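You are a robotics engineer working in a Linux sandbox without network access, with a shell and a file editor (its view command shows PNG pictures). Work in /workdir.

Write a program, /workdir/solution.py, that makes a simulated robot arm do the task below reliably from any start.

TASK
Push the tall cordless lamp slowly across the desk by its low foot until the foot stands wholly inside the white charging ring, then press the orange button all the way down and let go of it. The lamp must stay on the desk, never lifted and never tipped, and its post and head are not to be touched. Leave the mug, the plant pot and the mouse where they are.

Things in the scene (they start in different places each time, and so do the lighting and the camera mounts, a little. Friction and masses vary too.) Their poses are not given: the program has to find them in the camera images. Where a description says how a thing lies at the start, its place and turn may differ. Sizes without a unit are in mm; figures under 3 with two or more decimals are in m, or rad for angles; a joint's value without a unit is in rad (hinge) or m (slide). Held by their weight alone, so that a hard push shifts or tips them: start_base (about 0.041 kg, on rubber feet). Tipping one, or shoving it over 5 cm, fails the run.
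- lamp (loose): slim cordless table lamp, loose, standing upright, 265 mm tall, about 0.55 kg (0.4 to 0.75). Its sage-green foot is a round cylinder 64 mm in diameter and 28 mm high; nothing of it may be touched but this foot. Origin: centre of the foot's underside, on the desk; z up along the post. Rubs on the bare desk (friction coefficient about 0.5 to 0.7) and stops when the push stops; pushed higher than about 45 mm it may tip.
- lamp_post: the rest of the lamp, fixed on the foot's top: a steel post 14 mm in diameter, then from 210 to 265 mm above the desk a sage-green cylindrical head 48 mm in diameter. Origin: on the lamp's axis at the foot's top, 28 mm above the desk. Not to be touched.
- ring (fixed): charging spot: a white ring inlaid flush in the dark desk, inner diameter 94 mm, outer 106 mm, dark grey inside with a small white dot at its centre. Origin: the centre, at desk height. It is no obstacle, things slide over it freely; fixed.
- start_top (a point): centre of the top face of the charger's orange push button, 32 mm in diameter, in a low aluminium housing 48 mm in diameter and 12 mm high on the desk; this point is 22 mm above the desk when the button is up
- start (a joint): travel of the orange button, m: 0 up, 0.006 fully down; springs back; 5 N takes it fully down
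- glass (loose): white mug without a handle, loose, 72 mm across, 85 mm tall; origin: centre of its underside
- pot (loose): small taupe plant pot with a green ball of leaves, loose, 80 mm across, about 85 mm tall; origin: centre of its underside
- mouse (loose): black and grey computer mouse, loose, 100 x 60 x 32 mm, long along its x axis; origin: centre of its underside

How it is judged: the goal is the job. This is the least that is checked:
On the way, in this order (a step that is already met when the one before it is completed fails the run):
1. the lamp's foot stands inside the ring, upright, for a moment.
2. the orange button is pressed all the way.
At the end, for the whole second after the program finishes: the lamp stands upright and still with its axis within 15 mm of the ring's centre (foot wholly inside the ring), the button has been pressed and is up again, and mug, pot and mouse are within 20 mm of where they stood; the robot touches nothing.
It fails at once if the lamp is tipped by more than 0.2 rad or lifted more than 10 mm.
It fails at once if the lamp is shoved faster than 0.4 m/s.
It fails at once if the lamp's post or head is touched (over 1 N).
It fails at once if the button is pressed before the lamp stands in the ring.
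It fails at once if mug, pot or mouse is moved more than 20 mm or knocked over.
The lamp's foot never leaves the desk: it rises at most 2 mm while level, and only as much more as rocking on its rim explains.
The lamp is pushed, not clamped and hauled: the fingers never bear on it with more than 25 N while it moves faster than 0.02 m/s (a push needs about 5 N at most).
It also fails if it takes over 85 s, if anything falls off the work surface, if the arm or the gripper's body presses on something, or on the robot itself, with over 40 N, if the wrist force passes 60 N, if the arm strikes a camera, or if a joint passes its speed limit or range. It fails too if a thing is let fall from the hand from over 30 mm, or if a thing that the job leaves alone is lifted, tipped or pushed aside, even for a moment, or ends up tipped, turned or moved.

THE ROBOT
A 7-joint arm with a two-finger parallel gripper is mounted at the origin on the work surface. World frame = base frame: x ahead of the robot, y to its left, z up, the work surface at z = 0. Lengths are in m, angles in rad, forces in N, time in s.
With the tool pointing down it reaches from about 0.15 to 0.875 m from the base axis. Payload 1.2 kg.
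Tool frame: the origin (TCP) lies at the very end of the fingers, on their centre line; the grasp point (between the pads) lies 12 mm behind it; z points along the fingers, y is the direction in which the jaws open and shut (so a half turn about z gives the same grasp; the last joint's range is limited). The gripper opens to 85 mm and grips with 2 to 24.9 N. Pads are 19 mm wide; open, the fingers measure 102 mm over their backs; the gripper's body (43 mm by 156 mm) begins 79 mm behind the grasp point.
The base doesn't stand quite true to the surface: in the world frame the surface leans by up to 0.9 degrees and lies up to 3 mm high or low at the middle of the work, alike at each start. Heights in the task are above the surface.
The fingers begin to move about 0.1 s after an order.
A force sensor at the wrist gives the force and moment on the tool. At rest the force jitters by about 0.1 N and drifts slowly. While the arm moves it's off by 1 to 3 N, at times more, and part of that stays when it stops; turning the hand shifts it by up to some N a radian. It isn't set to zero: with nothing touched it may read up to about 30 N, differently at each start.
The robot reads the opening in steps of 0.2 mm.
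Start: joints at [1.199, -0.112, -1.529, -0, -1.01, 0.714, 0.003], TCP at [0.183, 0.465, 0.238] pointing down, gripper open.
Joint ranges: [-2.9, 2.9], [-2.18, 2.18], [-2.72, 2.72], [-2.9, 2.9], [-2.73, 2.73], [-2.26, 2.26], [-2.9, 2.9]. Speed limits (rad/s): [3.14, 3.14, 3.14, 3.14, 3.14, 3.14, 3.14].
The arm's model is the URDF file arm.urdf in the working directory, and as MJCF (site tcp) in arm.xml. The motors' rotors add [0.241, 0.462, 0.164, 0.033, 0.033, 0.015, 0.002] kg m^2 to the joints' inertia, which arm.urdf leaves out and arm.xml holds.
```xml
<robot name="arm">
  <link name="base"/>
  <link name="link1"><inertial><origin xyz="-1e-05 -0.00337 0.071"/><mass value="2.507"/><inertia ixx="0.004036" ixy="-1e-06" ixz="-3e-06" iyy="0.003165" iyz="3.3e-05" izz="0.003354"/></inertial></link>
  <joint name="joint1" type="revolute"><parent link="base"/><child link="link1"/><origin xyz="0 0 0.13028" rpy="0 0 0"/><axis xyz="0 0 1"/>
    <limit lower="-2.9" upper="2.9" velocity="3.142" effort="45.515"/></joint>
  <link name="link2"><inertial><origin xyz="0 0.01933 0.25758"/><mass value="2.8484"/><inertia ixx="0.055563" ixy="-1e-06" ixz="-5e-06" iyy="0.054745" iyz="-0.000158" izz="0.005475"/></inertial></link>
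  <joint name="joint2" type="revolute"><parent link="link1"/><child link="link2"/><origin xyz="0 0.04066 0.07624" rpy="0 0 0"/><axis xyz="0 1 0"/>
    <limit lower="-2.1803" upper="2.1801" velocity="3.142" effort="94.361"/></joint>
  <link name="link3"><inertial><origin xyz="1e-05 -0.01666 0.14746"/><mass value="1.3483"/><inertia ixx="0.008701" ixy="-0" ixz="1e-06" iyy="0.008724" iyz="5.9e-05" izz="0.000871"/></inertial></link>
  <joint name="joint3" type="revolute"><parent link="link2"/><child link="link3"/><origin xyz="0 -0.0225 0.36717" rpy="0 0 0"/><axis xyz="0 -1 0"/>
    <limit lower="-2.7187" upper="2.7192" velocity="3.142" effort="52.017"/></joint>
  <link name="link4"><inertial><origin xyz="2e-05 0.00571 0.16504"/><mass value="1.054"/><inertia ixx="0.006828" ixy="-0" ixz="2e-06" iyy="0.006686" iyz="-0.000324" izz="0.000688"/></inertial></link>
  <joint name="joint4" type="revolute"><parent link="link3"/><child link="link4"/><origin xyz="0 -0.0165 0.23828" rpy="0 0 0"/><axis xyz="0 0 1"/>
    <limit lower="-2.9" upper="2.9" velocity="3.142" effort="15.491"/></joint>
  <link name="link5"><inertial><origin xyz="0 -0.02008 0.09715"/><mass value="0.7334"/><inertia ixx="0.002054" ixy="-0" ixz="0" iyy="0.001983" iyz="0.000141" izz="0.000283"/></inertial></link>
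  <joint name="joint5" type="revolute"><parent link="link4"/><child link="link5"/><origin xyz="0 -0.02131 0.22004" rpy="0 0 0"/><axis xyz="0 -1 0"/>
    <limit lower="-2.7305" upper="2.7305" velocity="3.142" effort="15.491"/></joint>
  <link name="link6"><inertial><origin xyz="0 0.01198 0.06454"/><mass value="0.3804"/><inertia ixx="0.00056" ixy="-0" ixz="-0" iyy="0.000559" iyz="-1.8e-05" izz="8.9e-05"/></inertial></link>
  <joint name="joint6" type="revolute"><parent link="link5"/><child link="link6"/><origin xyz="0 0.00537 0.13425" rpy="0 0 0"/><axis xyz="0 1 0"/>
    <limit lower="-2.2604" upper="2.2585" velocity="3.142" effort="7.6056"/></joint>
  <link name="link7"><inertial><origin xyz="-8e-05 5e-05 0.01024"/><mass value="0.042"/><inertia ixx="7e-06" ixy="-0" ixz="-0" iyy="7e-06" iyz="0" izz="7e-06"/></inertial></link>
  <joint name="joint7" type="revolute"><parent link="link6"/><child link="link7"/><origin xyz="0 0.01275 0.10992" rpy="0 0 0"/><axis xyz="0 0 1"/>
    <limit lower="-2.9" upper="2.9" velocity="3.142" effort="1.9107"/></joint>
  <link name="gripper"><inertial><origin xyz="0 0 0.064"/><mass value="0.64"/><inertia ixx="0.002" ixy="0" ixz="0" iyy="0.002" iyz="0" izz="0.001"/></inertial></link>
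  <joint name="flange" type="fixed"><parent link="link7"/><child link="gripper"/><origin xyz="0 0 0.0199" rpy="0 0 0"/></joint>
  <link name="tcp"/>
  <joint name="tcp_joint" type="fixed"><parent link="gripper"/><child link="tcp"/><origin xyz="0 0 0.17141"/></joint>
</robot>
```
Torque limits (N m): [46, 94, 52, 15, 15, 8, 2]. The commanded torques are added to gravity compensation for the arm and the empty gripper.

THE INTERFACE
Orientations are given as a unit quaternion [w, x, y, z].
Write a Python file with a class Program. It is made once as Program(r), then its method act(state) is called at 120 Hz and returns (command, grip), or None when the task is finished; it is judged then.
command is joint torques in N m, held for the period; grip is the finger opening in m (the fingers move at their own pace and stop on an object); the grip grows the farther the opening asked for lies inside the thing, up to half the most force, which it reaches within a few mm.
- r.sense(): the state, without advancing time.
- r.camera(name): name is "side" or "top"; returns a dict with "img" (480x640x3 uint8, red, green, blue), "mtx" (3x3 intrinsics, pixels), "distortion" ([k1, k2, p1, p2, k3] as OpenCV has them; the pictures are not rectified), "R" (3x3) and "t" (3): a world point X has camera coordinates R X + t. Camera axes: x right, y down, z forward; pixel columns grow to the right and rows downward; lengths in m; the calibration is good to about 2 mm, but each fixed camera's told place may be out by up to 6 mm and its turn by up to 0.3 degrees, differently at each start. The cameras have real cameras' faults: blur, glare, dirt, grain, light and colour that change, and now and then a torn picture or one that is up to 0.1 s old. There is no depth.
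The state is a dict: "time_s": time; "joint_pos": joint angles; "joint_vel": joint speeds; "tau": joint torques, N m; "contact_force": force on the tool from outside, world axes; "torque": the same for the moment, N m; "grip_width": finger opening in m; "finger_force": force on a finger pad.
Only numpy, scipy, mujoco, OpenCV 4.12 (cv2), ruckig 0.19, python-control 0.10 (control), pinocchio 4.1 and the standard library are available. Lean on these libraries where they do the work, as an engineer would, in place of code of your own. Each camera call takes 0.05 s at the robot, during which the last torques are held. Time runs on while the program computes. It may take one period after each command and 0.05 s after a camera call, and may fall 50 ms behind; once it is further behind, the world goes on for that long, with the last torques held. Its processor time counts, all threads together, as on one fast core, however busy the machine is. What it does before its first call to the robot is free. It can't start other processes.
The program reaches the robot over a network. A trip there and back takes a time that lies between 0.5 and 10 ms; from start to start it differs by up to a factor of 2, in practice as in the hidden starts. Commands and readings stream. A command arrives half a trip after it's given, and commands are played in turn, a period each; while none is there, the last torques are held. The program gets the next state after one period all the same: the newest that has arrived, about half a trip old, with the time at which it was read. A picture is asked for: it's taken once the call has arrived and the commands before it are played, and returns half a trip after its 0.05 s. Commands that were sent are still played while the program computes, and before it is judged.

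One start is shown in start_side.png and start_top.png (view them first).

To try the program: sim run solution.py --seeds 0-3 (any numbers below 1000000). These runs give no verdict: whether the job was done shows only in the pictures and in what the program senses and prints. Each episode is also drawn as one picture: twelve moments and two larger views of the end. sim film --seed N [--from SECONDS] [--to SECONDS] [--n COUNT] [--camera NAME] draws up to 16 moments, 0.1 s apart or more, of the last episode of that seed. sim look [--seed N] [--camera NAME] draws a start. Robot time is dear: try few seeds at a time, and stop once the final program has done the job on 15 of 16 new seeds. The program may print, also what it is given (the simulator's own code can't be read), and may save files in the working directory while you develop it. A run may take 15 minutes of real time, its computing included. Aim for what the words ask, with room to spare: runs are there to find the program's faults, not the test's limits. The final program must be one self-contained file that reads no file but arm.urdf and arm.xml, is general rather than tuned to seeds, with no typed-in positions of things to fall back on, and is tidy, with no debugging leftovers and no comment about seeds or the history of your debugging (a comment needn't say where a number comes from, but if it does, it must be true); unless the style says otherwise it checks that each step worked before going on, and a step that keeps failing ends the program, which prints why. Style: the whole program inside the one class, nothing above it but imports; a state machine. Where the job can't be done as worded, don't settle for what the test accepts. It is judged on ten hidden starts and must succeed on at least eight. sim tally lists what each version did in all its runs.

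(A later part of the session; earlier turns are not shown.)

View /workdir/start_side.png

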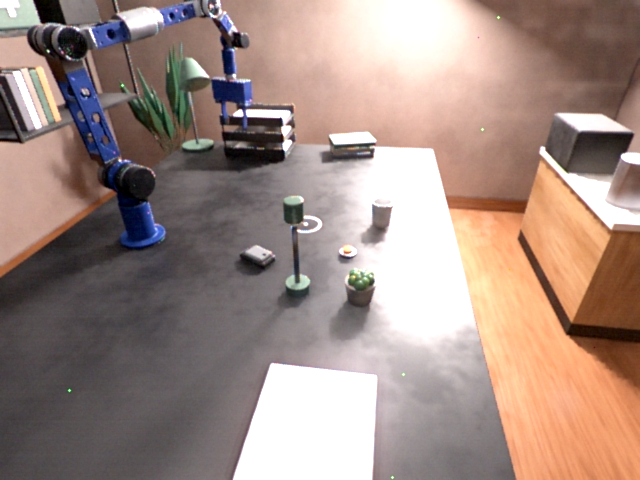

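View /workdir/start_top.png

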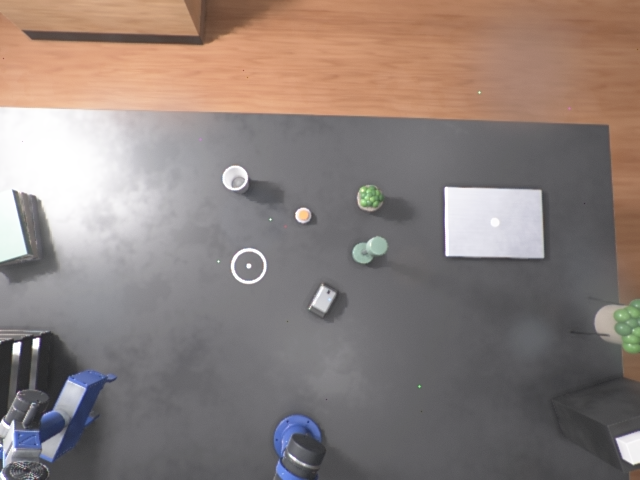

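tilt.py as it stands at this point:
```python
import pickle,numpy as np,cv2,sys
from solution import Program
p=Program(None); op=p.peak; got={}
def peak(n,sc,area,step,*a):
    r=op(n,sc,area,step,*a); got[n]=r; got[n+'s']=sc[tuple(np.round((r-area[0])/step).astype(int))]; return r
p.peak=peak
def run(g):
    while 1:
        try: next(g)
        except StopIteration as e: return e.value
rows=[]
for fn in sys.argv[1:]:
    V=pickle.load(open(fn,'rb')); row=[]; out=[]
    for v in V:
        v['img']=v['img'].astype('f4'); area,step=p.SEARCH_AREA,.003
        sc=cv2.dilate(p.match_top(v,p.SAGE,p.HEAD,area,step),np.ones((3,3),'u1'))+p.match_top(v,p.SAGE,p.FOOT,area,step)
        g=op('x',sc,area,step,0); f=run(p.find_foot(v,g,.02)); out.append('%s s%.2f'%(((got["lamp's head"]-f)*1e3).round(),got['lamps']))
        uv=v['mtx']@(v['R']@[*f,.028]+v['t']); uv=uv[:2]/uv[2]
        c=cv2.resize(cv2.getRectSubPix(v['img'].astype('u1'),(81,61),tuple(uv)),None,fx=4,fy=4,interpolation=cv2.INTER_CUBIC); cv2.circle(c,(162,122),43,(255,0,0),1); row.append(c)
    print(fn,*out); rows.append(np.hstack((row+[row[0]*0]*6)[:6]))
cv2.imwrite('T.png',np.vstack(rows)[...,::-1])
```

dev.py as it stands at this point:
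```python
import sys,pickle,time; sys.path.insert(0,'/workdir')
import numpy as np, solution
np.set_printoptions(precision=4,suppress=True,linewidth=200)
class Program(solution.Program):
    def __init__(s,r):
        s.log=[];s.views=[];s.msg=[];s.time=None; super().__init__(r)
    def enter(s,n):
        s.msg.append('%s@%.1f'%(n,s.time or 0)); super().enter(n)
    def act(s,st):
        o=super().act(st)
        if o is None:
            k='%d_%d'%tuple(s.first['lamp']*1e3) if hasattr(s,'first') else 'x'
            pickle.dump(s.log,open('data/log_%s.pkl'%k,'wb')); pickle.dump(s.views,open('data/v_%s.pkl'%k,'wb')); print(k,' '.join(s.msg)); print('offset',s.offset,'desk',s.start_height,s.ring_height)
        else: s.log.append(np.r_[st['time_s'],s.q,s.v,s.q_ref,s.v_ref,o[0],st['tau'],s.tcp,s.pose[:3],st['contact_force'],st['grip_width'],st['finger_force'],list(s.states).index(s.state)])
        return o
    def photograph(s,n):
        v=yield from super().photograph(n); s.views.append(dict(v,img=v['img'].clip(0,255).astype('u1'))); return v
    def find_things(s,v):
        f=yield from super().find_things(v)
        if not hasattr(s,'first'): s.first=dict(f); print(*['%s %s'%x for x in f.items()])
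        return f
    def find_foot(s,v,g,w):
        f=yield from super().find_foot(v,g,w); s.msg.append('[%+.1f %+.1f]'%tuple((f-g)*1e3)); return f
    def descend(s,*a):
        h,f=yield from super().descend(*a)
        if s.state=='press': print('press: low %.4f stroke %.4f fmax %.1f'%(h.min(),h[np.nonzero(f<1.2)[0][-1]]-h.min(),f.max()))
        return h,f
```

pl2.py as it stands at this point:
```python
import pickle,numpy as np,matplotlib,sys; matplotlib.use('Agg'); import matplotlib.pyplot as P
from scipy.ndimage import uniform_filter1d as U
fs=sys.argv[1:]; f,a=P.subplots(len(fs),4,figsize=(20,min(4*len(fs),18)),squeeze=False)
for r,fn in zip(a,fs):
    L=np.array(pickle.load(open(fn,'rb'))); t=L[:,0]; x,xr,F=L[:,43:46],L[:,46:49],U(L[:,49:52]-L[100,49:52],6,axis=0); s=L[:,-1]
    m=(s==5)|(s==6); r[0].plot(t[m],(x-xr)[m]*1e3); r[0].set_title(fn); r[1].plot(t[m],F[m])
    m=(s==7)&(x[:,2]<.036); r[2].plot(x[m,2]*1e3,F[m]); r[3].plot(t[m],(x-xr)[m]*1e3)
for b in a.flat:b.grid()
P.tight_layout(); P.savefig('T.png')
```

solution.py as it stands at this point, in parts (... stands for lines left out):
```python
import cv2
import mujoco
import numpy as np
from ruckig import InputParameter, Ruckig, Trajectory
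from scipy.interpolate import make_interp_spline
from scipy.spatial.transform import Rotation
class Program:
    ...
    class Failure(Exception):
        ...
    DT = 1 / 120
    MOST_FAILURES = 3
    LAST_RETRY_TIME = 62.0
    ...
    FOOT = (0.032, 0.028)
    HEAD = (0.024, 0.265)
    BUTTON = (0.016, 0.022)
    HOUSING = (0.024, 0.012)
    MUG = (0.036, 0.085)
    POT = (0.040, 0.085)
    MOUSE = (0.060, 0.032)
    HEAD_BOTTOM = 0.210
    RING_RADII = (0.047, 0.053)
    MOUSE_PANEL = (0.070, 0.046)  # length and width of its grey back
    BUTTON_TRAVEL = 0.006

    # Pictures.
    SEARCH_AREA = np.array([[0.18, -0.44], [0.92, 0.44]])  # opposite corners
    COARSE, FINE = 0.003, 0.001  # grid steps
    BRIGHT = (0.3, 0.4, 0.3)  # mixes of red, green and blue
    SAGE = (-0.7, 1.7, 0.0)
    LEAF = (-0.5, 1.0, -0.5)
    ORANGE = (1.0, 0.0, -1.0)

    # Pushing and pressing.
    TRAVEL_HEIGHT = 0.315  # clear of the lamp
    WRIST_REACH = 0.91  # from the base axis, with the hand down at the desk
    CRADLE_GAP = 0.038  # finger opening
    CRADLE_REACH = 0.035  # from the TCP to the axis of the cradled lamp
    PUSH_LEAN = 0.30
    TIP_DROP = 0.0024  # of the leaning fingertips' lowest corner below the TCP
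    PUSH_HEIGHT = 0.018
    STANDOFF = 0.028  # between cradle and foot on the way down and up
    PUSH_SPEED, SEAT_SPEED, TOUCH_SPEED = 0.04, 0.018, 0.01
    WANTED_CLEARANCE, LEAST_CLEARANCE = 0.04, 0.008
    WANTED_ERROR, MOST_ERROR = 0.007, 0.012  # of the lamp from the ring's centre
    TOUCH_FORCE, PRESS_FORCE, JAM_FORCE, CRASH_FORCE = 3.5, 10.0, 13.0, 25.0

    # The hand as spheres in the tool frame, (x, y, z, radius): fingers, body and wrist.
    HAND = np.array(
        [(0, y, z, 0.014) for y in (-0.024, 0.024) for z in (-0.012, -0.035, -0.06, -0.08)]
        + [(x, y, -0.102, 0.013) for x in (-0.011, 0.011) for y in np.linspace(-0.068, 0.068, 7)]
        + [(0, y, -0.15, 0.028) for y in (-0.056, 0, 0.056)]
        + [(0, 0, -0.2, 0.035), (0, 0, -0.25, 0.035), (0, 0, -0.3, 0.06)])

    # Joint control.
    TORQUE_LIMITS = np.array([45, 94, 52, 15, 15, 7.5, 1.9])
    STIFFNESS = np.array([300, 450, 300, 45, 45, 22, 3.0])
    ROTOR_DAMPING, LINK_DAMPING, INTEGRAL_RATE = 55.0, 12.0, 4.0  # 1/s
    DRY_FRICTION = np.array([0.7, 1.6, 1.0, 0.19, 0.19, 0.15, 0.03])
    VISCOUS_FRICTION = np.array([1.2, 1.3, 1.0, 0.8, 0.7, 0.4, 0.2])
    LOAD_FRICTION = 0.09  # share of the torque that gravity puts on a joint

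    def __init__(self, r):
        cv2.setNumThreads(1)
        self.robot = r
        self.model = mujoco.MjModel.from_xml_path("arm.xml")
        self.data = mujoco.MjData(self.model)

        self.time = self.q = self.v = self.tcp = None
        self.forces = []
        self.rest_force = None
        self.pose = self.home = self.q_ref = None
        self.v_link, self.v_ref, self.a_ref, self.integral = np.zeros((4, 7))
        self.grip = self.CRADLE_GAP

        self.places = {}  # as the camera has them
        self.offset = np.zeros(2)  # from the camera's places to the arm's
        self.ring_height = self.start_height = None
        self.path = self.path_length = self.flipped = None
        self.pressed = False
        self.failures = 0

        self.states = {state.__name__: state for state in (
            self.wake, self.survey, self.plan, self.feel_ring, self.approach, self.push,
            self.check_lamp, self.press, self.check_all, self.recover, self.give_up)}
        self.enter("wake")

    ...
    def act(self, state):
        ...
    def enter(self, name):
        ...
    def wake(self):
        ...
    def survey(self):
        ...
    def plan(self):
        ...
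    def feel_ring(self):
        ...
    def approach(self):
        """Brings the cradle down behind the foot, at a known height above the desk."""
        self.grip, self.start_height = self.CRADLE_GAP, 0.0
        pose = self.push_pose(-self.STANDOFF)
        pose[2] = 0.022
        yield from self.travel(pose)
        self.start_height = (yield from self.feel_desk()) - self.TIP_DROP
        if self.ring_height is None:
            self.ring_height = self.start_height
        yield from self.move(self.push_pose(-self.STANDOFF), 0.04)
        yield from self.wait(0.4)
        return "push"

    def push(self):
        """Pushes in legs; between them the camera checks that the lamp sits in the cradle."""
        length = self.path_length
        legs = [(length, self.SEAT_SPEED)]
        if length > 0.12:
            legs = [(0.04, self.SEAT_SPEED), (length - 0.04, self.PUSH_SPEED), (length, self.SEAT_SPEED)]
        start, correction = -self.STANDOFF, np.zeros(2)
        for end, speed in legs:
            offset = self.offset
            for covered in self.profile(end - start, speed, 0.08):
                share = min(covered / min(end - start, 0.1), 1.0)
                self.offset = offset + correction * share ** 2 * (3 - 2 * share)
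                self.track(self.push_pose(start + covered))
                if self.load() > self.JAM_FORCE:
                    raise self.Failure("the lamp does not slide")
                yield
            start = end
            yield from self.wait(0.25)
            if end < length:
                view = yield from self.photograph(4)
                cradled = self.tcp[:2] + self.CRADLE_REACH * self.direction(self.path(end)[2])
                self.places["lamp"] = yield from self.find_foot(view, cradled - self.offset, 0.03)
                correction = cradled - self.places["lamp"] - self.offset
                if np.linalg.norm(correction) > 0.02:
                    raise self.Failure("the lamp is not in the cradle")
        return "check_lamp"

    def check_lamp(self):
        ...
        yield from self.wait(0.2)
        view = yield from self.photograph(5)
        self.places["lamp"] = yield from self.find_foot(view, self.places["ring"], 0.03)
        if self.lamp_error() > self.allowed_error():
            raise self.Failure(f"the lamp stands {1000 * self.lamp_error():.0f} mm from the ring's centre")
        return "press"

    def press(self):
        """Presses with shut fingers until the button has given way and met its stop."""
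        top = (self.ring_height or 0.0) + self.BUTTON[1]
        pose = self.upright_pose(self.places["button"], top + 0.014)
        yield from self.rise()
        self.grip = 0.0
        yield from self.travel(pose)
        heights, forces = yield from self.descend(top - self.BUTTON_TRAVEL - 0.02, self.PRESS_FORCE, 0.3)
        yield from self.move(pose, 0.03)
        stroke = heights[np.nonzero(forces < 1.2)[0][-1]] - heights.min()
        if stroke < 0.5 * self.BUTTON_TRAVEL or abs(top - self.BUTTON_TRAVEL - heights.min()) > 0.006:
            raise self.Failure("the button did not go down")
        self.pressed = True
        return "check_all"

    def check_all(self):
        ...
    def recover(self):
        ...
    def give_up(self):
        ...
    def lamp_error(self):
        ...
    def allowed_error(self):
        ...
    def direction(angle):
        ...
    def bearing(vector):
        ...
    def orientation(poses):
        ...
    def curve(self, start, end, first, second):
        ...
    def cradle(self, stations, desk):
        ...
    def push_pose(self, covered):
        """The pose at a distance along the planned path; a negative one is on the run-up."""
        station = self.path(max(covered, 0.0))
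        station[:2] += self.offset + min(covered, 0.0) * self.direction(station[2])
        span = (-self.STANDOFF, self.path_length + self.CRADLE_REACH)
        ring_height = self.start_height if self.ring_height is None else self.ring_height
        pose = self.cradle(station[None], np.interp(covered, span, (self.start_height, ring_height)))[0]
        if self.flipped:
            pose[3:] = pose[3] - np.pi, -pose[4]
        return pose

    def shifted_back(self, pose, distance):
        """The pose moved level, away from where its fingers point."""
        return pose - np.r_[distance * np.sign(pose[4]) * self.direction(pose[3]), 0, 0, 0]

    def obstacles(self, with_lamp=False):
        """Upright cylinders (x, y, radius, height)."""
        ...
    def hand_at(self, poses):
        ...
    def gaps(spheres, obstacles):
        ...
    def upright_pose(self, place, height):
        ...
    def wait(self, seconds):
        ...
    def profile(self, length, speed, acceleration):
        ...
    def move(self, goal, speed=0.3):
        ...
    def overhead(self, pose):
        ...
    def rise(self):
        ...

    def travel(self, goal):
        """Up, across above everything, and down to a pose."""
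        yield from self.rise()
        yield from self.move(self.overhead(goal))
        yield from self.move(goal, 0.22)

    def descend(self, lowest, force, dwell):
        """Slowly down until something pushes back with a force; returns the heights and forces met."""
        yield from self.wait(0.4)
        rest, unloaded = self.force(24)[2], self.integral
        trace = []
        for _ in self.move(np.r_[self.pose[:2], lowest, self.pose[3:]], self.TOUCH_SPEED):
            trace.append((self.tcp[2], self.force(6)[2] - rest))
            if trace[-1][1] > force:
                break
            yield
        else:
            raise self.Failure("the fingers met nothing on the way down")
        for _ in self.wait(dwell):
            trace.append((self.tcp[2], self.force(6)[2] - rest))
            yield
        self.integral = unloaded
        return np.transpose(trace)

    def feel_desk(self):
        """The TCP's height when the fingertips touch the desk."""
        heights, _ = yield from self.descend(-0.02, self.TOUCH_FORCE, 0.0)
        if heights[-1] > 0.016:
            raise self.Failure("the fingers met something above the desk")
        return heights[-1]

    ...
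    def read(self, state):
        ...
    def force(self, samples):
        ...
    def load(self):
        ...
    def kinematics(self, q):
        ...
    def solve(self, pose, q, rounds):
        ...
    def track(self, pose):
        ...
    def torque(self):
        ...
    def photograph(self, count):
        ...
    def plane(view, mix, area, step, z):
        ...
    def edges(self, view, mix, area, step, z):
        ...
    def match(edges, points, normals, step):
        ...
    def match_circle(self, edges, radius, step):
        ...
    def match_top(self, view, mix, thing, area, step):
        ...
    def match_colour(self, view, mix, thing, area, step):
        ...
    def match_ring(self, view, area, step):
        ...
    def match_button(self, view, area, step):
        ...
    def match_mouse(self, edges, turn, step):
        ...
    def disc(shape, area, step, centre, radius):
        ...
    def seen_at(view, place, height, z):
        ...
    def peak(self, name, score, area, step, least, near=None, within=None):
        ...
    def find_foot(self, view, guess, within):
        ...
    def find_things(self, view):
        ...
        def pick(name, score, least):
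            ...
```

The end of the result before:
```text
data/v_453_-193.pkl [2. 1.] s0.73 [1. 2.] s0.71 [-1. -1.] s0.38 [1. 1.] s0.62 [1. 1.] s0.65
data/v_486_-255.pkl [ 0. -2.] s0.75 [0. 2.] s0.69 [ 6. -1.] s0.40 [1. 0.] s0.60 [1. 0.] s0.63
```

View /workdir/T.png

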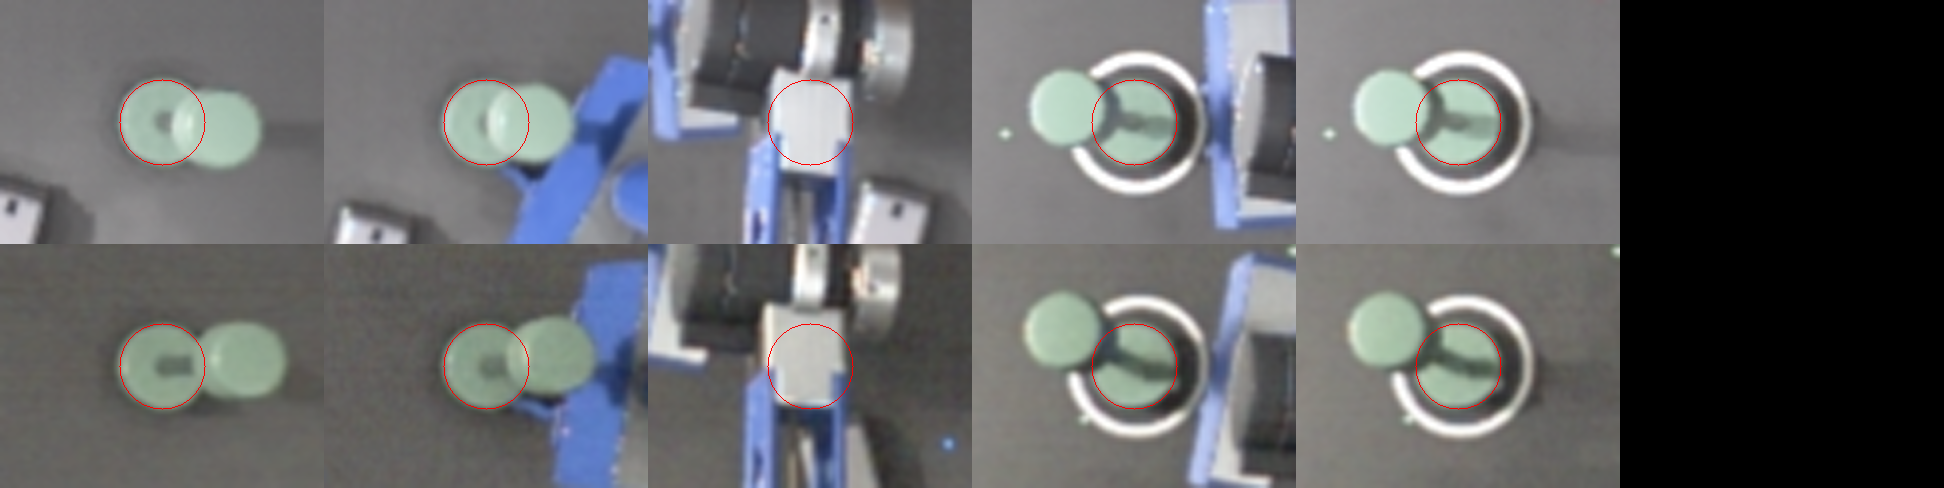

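```bash
cd /workdir; python - <<'E'
t=open('tilt.py').read()
t=t.replace("g=op('x',sc,area,step,0);","g=v.get('guess')\n        if g is None: g=op('x',sc,area,step,0) if len(row)!=2 else {'4':np.array([.511,.141]),'8':np.array([.56,.175])}['8' if '486' in fn else '4']\n       ")
open('tilt.py','w').write(t)
d=open('dev.py').read()
d=d.replace("        f=yield from super().find_foot","        s.views[-1]['guess']=g\n        f=yield from super().find_foot")
open('dev.py','w').write(d)
E
python tilt.py data/v_*
```

View /workdir/T.png

```text
data/v_453_-193.pkl [2. 1.] s0.73 [1. 2.] s0.71 [5. 1.] s0.38 [1. 1.] s0.62 [1. 1.] s0.65
data/v_486_-255.pkl [ 0. -2.] s0.75 [0. 2.] s0.69 [2. 0.] s0.43 [1. 0.] s0.60 [1. 0.] s0.63
```

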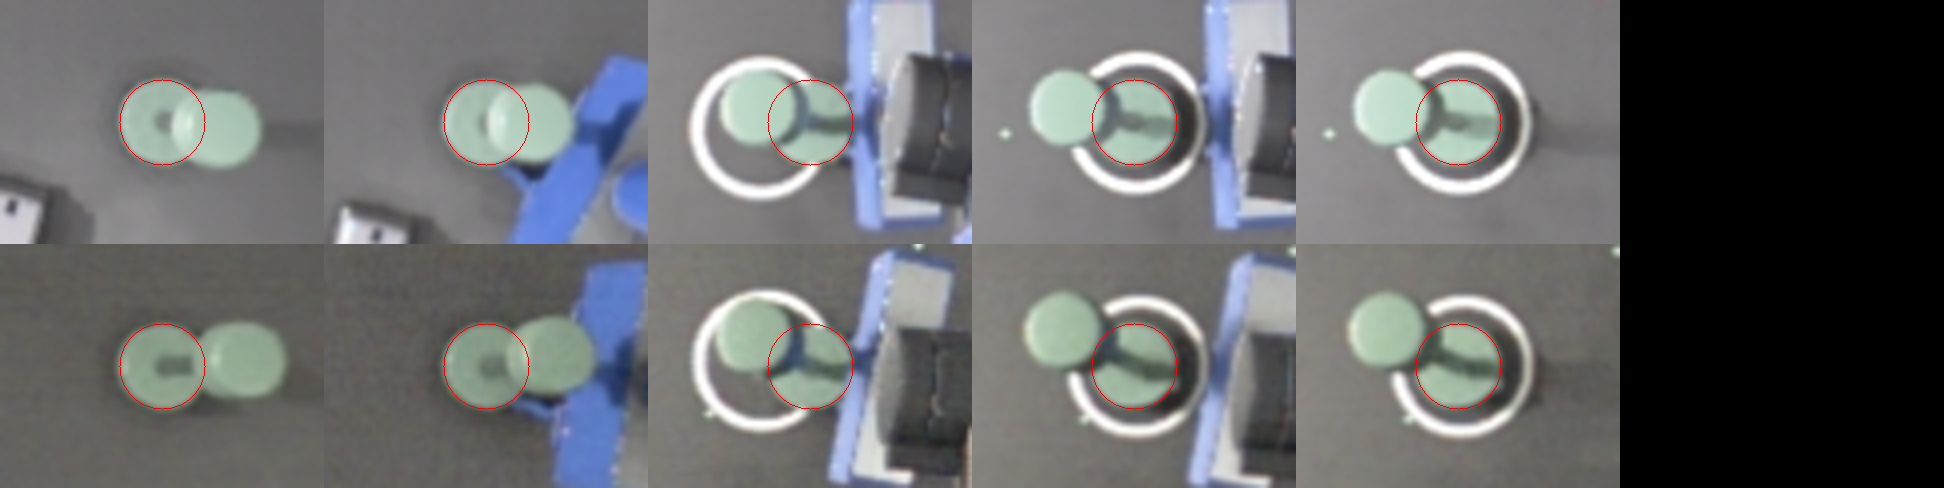

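```bash
cd /workdir; python - <<'E'
s=open('solution.py').read()
a=s.index("    def push(self)"); b=s.index("    def press(self)")
s=s[:a]+'''    def seat(self):
        """Pushes a little, which centres the foot in the cradle, and checks that it is there."""
        yield from self.slide(-self.STANDOFF, self.SEATING, self.SEAT_SPEED, self.offset)
        self.seated_offset = yield from self.sight_lamp(self.cradled())
        return "push"

    def push(self):
        if self.seated_offset is None:
            yield from self.slide(-self.STANDOFF, self.path_length, self.SEAT_SPEED, self.offset)
        else:
            yield from self.slide(self.SEATING, self.path_length, self.PUSH_SPEED, self.seated_offset)
        return "check_lamp"

    def check_lamp(self):
        cradled = self.cradled()
        self.integral[:] = 0
        yield from self.move(self.shifted_back(self.pose, self.STANDOFF), 0.04)
        yield from self.wait(0.2)
        self.offset = yield from self.sight_lamp(cradled)
        if self.lamp_error() > self.allowed_error():
            raise self.Failure(f"the lamp stands {1000 * self.lamp_error():.0f} mm from the ring's centre")
        return "press"

'''+s[b:]
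s=s.replace('''        yield from self.wait(0.4)
        return "push"
''','''        yield from self.wait(0.4)
        self.seated_offset = None
        return "seat" if self.path_length > 2 * self.SEATING else "push"
''')
s=s.replace("self.approach, self.push,","self.approach, self.seat, self.push,")
s=s.replace("        self.ring_height = self.start_height = None\n","        self.seated_offset = None\n        self.ring_height = self.start_height = None\n")
s=s.replace("    PUSH_HEIGHT = 0.018\n","    PUSH_HEIGHT = 0.018\n    SEATING = 0.04  # the first stretch of the push\n    SINK = 0.002  # over that stretch, so that the fingers' friction holds the foot down\n")
s=s.replace('''        pose = self.cradle(station[None], np.interp(covered, span, (self.start_height, ring_height)))[0]
''','''        pose = self.cradle(station[None], np.interp(covered, span, (self.start_height, ring_height)))[0]
        pose[2] += np.interp(covered, (0, self.SEATING), (self.SINK, 0))
''')
s=s.replace('''    def shifted_back(''','''    def cradled(self):
        """Where the lamp's axis is, by the arm's reckoning, when the foot rests against both fingers."""
        return self.tcp[:2] + self.CRADLE_REACH * np.sign(self.pose[4]) * self.direction(self.pose[3])

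    def shifted_back(''')
s=s.replace('''    def descend(''','''    def slide(self, start, end, speed, offset):
        """Along a stretch of the planned path, easing over to a new camera offset."""
        old = self.offset
        for covered in self.profile(end - start, speed, 0.05):
            share = min(covered / min(end - start, 0.1), 1.0)
            self.offset = old + (offset - old) * share ** 2 * (3 - 2 * share)
            self.track(self.push_pose(start + covered))
            if self.load() > self.JAM_FORCE:
                raise self.Failure("the lamp does not slide")
            yield
        yield from self.wait(0.25)

    def sight_lamp(self, cradled):
        """Finds the lamp where the cradle put it; returns the camera offset that this shows."""
        view = yield from self.photograph(5)
        self.places["lamp"] = yield from self.find_foot(view, cradled - self.offset, 0.03)
        if np.linalg.norm(cradled - self.places["lamp"]) > self.MOST_OFFSET:
            raise self.Failure("the lamp is not where the cradle should have put it")
        return cradled - self.places["lamp"]

    def descend(''')
s=s.replace("    COARSE, FINE =","    MOST_OFFSET = 0.02  # between the camera's places and the arm's\n    COARSE, FINE =")
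s=s.replace('''"""Slowly down until something pushes back with a force; returns''','''"""Slowly down until stopped with some force; returns''')
s=s.replace("        rest, unloaded = self.force(24)[2], self.integral\n","        rest = self.force(24)[2]\n").replace("        self.integral = unloaded\n","        self.integral[:] = 0\n")
s=s.replace('''            if trace[-1][1] > force:
''','''            stalled = len(trace) > 30 and trace[-10][0] - self.tcp[2] < 0.4 * self.TOUCH_SPEED * 9 * self.DT
            if stalled and trace[-1][1] > force:
''')
s=s.replace("if heights[-1] > 0.016:","if heights[-1] > 0.014:")
s=s.replace("STIFFNESS = np.array([300,","STIFFNESS = np.array([190,").replace("WANTED_ERROR, MOST_ERROR = 0.007","WANTED_ERROR, MOST_ERROR = 0.008")
s=s.replace("stroke = heights[np.nonzero(forces < 1.2)[0][-1]] - heights.min()","stroke = heights[forces < 1.5].min() - heights.min()")
s=s.replace("if stroke < 0.5 * self.BUTTON_TRAVEL","if stroke < 0.4 * self.BUTTON_TRAVEL")
open('solution.py','w').write(s)
E
sed -i 's/m=(s==5)|(s==6)/m=(s>=5)\&(s<=7)/; s/m=(s==7)&/m=(s==8)\&/' pl2.py; rm data/log_* data/v_*; sim run dev.py --seeds 8-11;  python pl2.py data/log_*; cp T.png S.png; python tilt.py data/v_*
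```

View /workdir/S.png

View /workdir/T.png

```text
seed 8: ran (51.33 s)
  peaks (forces smoothed over 0.04 s; joint_speed as a share of its limit): {'wrist_N': 10.6, 'joint_speed': 0.24}
  printed:
    ring [0.589 0.178] button [ 0.691 -0.038] lamp [ 0.52  -0.128] pot [0.75 0.19] mug [ 0.72 -0.17] mouse [0.381 0.031]
    press: low 0.0182 stroke 0.0062 fmax 11.0
    Done: button pressed, lamp 1 mm from the ring's centre.
    520_-128 wake@0.0 survey@0.9 [+1.0 +0.0] plan@1.8 feel_ring@2.1 approach@9.7 seat@19.5 [+0.0 -3.0] push@24.6 check_lamp@32.8 [+1.0 -1.0] press@34.8 check_all@44.6 [+0.0 -1.0]
    offset [-0.001  0.004] desk 0.002056724564138398 0.0036938980973046376
seed 9: ran (53.23 s)
  peaks (forces smoothed over 0.04 s; joint_speed as a share of its limit): {'wrist_N': 10.58, 'joint_speed': 0.3}
  printed:
    ring [0.579 0.235] button [0.667 0.01 ] lamp [ 0.6   -0.156] pot [0.735 0.145] mug [ 0.795 -0.224] mouse [0.372 0.007]
    press: low 0.0185 stroke 0.0062 fmax 10.7
    Done: button pressed, lamp 1 mm from the ring's centre.
    600_-155 wake@0.0 survey@0.9 [+0.0 +2.0] plan@1.8 feel_ring@2.0 approach@9.4 seat@19.6 [+7.0 +2.0] push@24.8 check_lamp@34.9 [+1.0 -1.0] press@37.0 check_all@46.7 [+0.0 -1.0]
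    offset [-0.008 -0.001] desk 0.001381494942892122 0.004062369125487297
seed 10: ran (53.63 s)
  peaks (forces smoothed over 0.04 s; joint_speed as a share of its limit): {'wrist_N': 10.72, 'joint_speed': 0.53}
  printed:
    ring [ 0.595 -0.219] button [0.644 0.006] lamp [0.565 0.134] pot [ 0.738 -0.233] mug [0.762 0.175] mouse [ 0.411 -0.014]
    press: low 0.0186 stroke 0.0061 fmax 10.9
    Done: button pressed, lamp 5 mm from the ring's centre.
    565_134 wake@0.0 survey@0.9 [+1.0 +1.0] plan@1.8 feel_ring@2.0 approach@10.8 seat@21.1 [+1.0 +2.0] push@26.3 check_lamp@35.6 [-4.0 +2.0] press@37.6 check_all@47.0 [-4.0 +3.0]
    offset [ 0.003 -0.004] desk 0.0038623334503719155 0.001582370677716688
seed 11: ran (56.14 s)
  peaks (forces smoothed over 0.04 s; joint_speed as a share of its limit): {'wrist_N': 10.54, 'joint_speed': 0.26}
  printed:
    ring [ 0.507 -0.191] button [ 0.688 -0.017] lamp [0.544 0.277] pot [0.786 0.19 ] mug [ 0.735 -0.218] mouse [0.399 0.055]
    press: low 0.0182 stroke 0.0062 fmax 10.9
    Done: button pressed, lamp 1 mm from the ring's centre.
    543_276 wake@0.0 survey@0.9 [+1.0 +0.0] plan@1.8 feel_ring@2.0 approach@10.5 seat@20.6 [-7.0 +3.0] push@25.8 check_lamp@37.8 [+2.0 +0.0] press@39.9 check_all@49.4 [-1.0 +1.0]
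    offset [ 0.005 -0.003] desk 0.004727249759381644 0.002093366734038482
seed 8 drawn, picture: /workdir/pics/film_20_8.png
seed 9 drawn, picture: /workdir/pics/film_20_9.png
seed 10 drawn, picture: /workdir/pics/film_20_10.png
seed 11 drawn, picture: /workdir/pics/film_20_11.png
4 run
data/v_520_-128.pkl [1. 0.] s0.75 [0. 0.] s0.72 [0. 1.] s0.60 [0. 0.] s0.62
data/v_543_276.pkl [3. 0.] s0.79 [ 3. -1.] s0.64 [ 2. -2.] s0.59 [ 3. -1.] s0.65
data/v_565_134.pkl [ 1. -1.] s0.73 [1. 0.] s0.64 [ 2. -1.] s0.60 [ 2. -2.] s0.67
data/v_600_-155.pkl [ 2. -1.] s0.72 [ 2. -1.] s0.65 [1. 0.] s0.69 [1. 0.] s0.74
```

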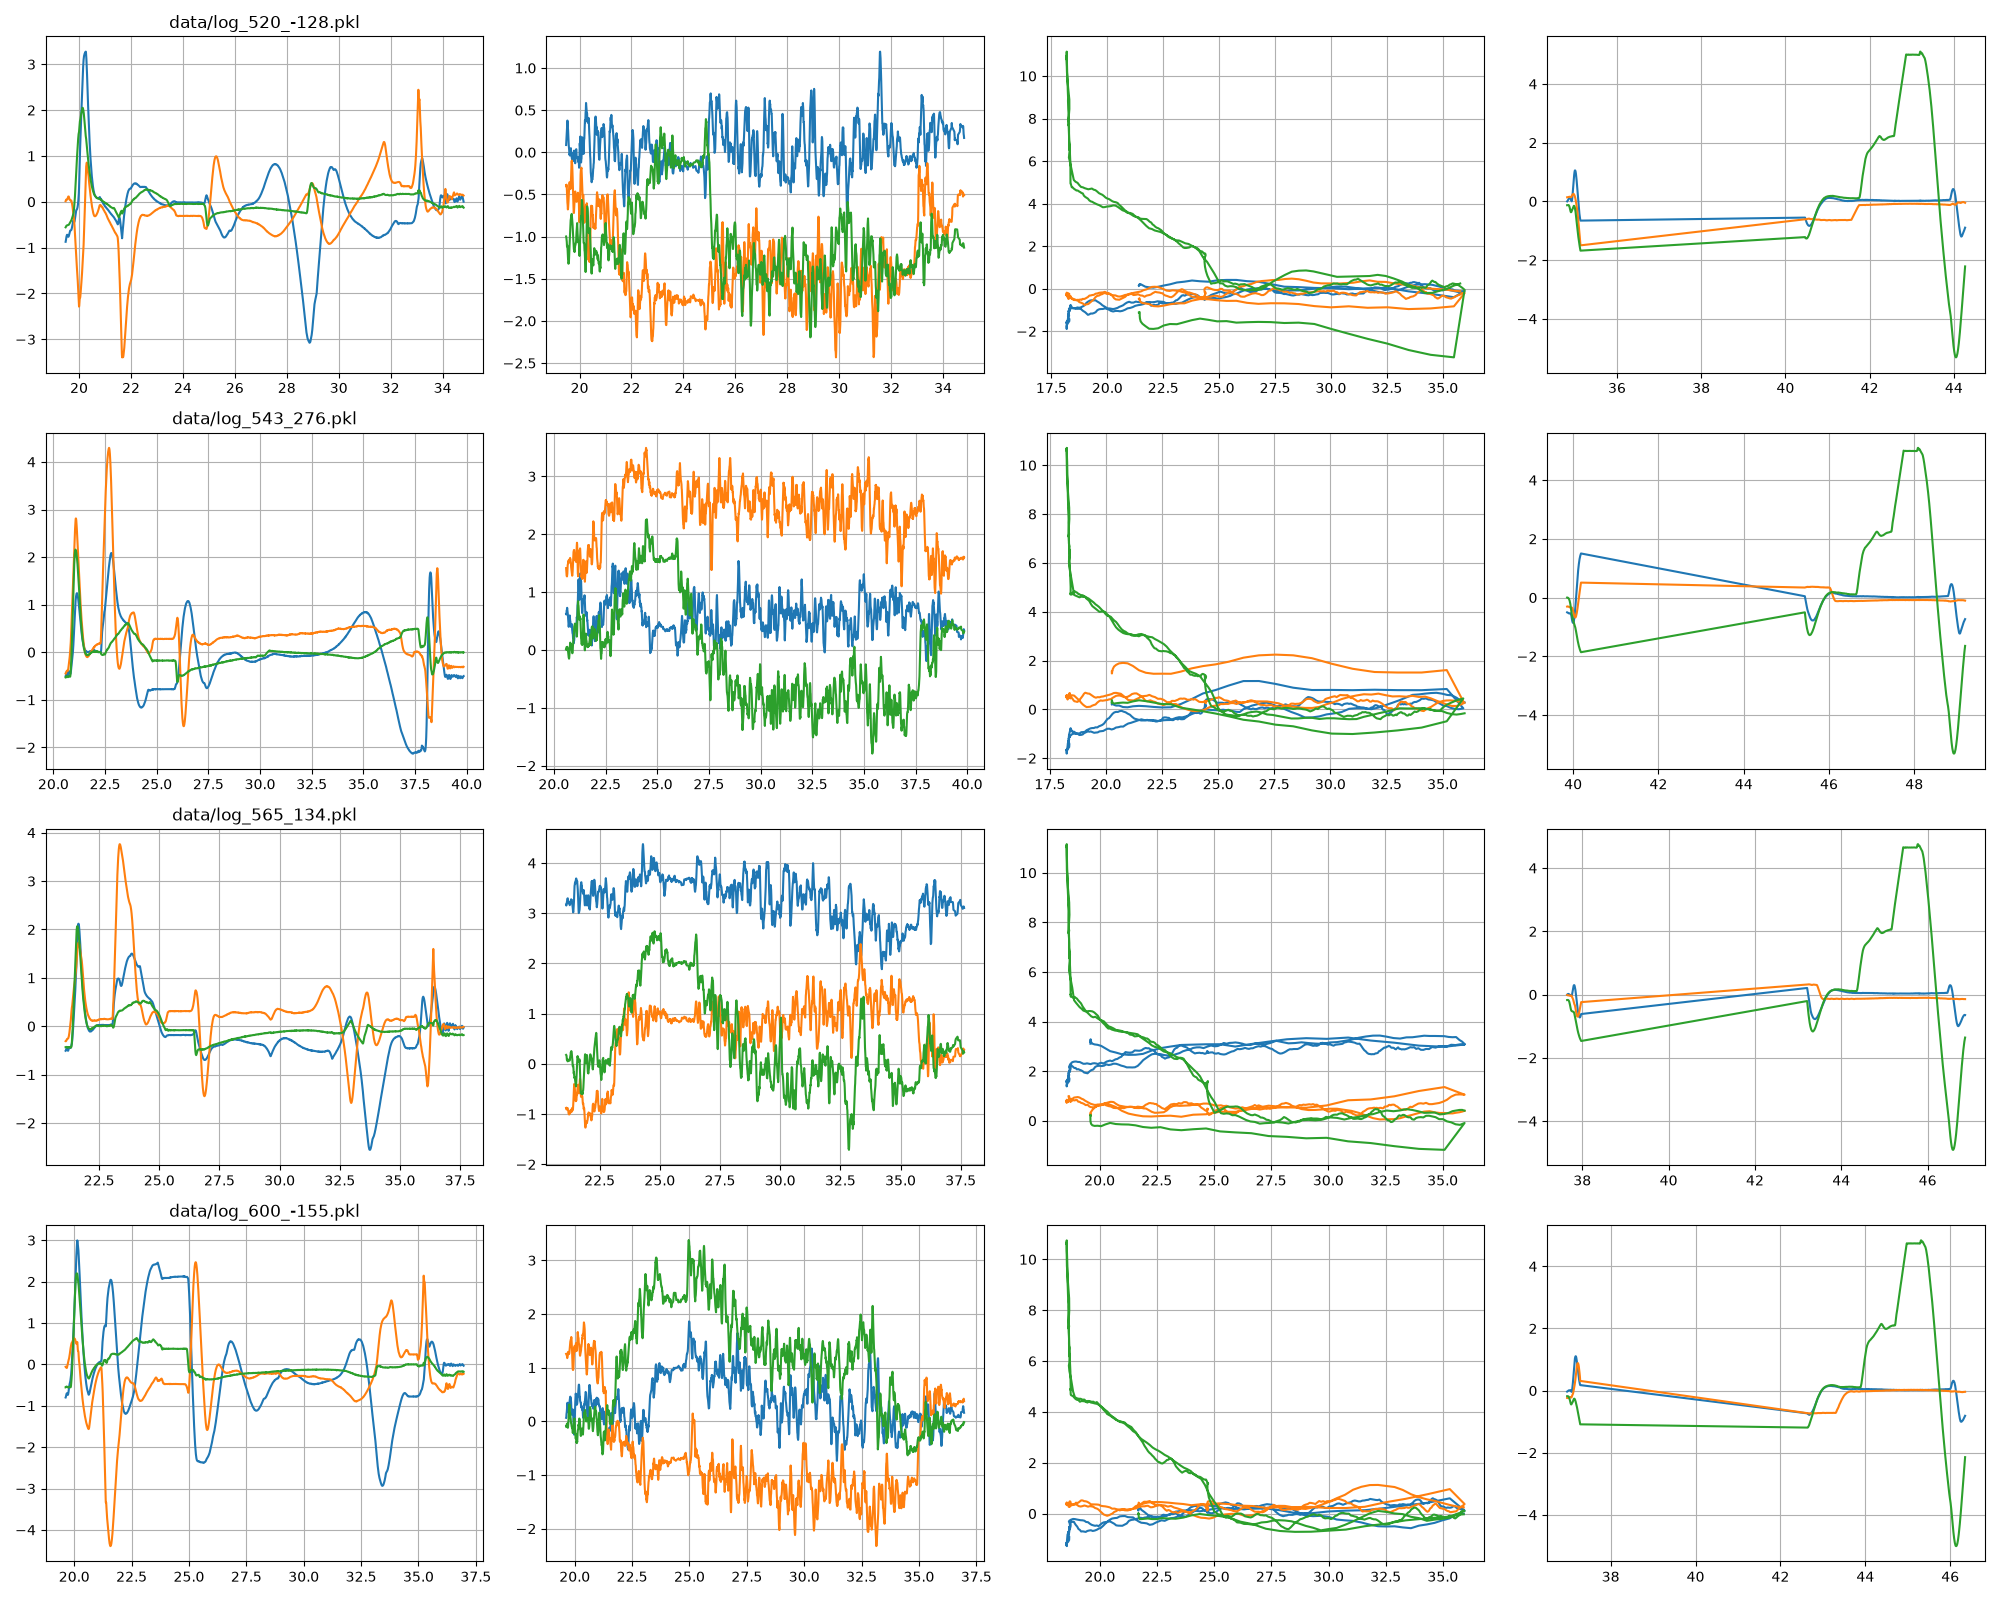

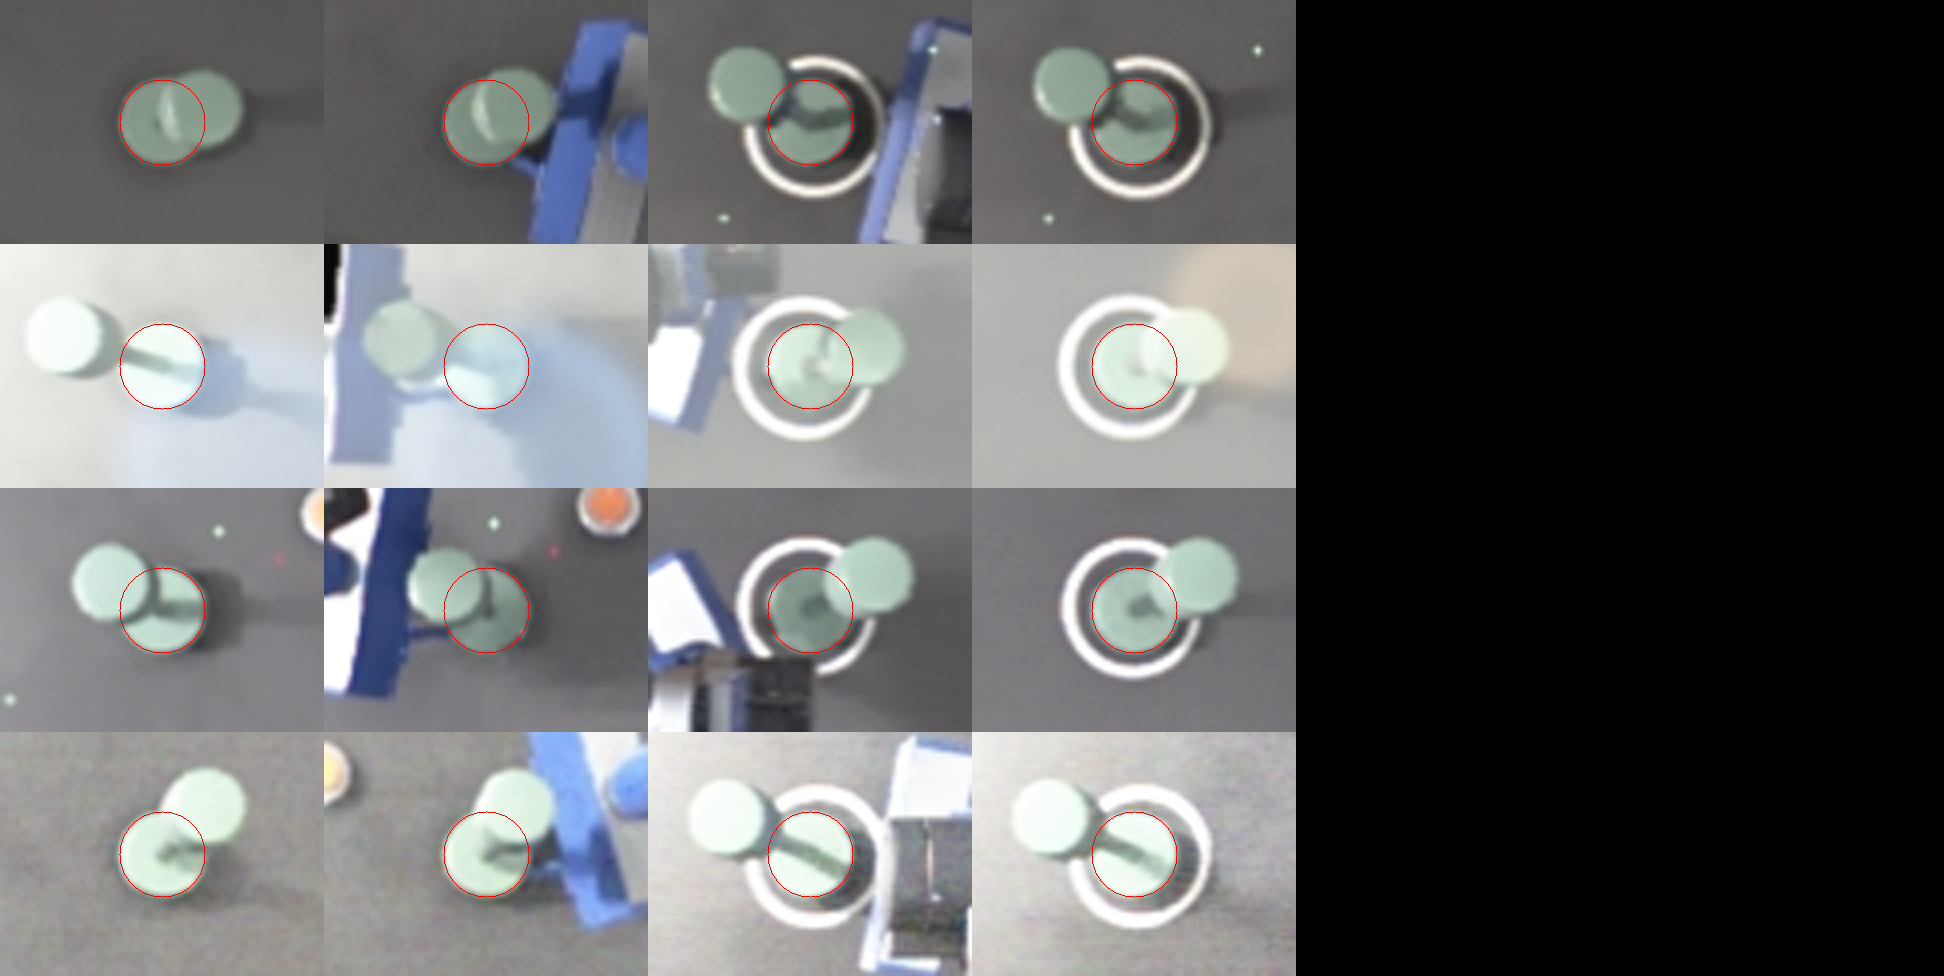

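```bash
cd /workdir; cat > pot.py <<'E'
import numpy as np,pickle,glob,cv2
A=pickle.load(open('data/layouts.pkl','rb')); T=[]
for f,L in zip(sorted(glob.glob('data/cap_*')),A):
    c=pickle.load(open(f,'rb'))['side'][0]
    pr=lambda P: cv2.projectPoints(np.array(P,float).reshape(-1,3),cv2.Rodrigues(c['R'])[0],c['t'],c['mtx'],c['distortion'])[0].reshape(-1,2)
    for n in ('pot','mug'):
        u=pr([*L[n],.05])[0]; im=cv2.resize(cv2.getRectSubPix(c['img'],(51,55),tuple(u)),None,fx=6,fy=6,interpolation=cv2.INTER_CUBIC)
        a=np.linspace(0,6.28,30)
        for z,r,col in ((.003,.029,(255,0,0)),(.088,.036 if n=='mug' else .02,(255,0,255))):
            q=(pr(np.c_[L[n][0]+r*np.cos(a),L[n][1]+r*np.sin(a),a*0+z])-u)*6+[153,165]; cv2.polylines(im,[q.astype('i4')],1,col)
        T.append(im)
cv2.imwrite('T.png',np.vstack([np.hstack(T[i:i+6]) for i in range(0,24,6)])[...,::-1])
E
python pot.py
```

View /workdir/T.png

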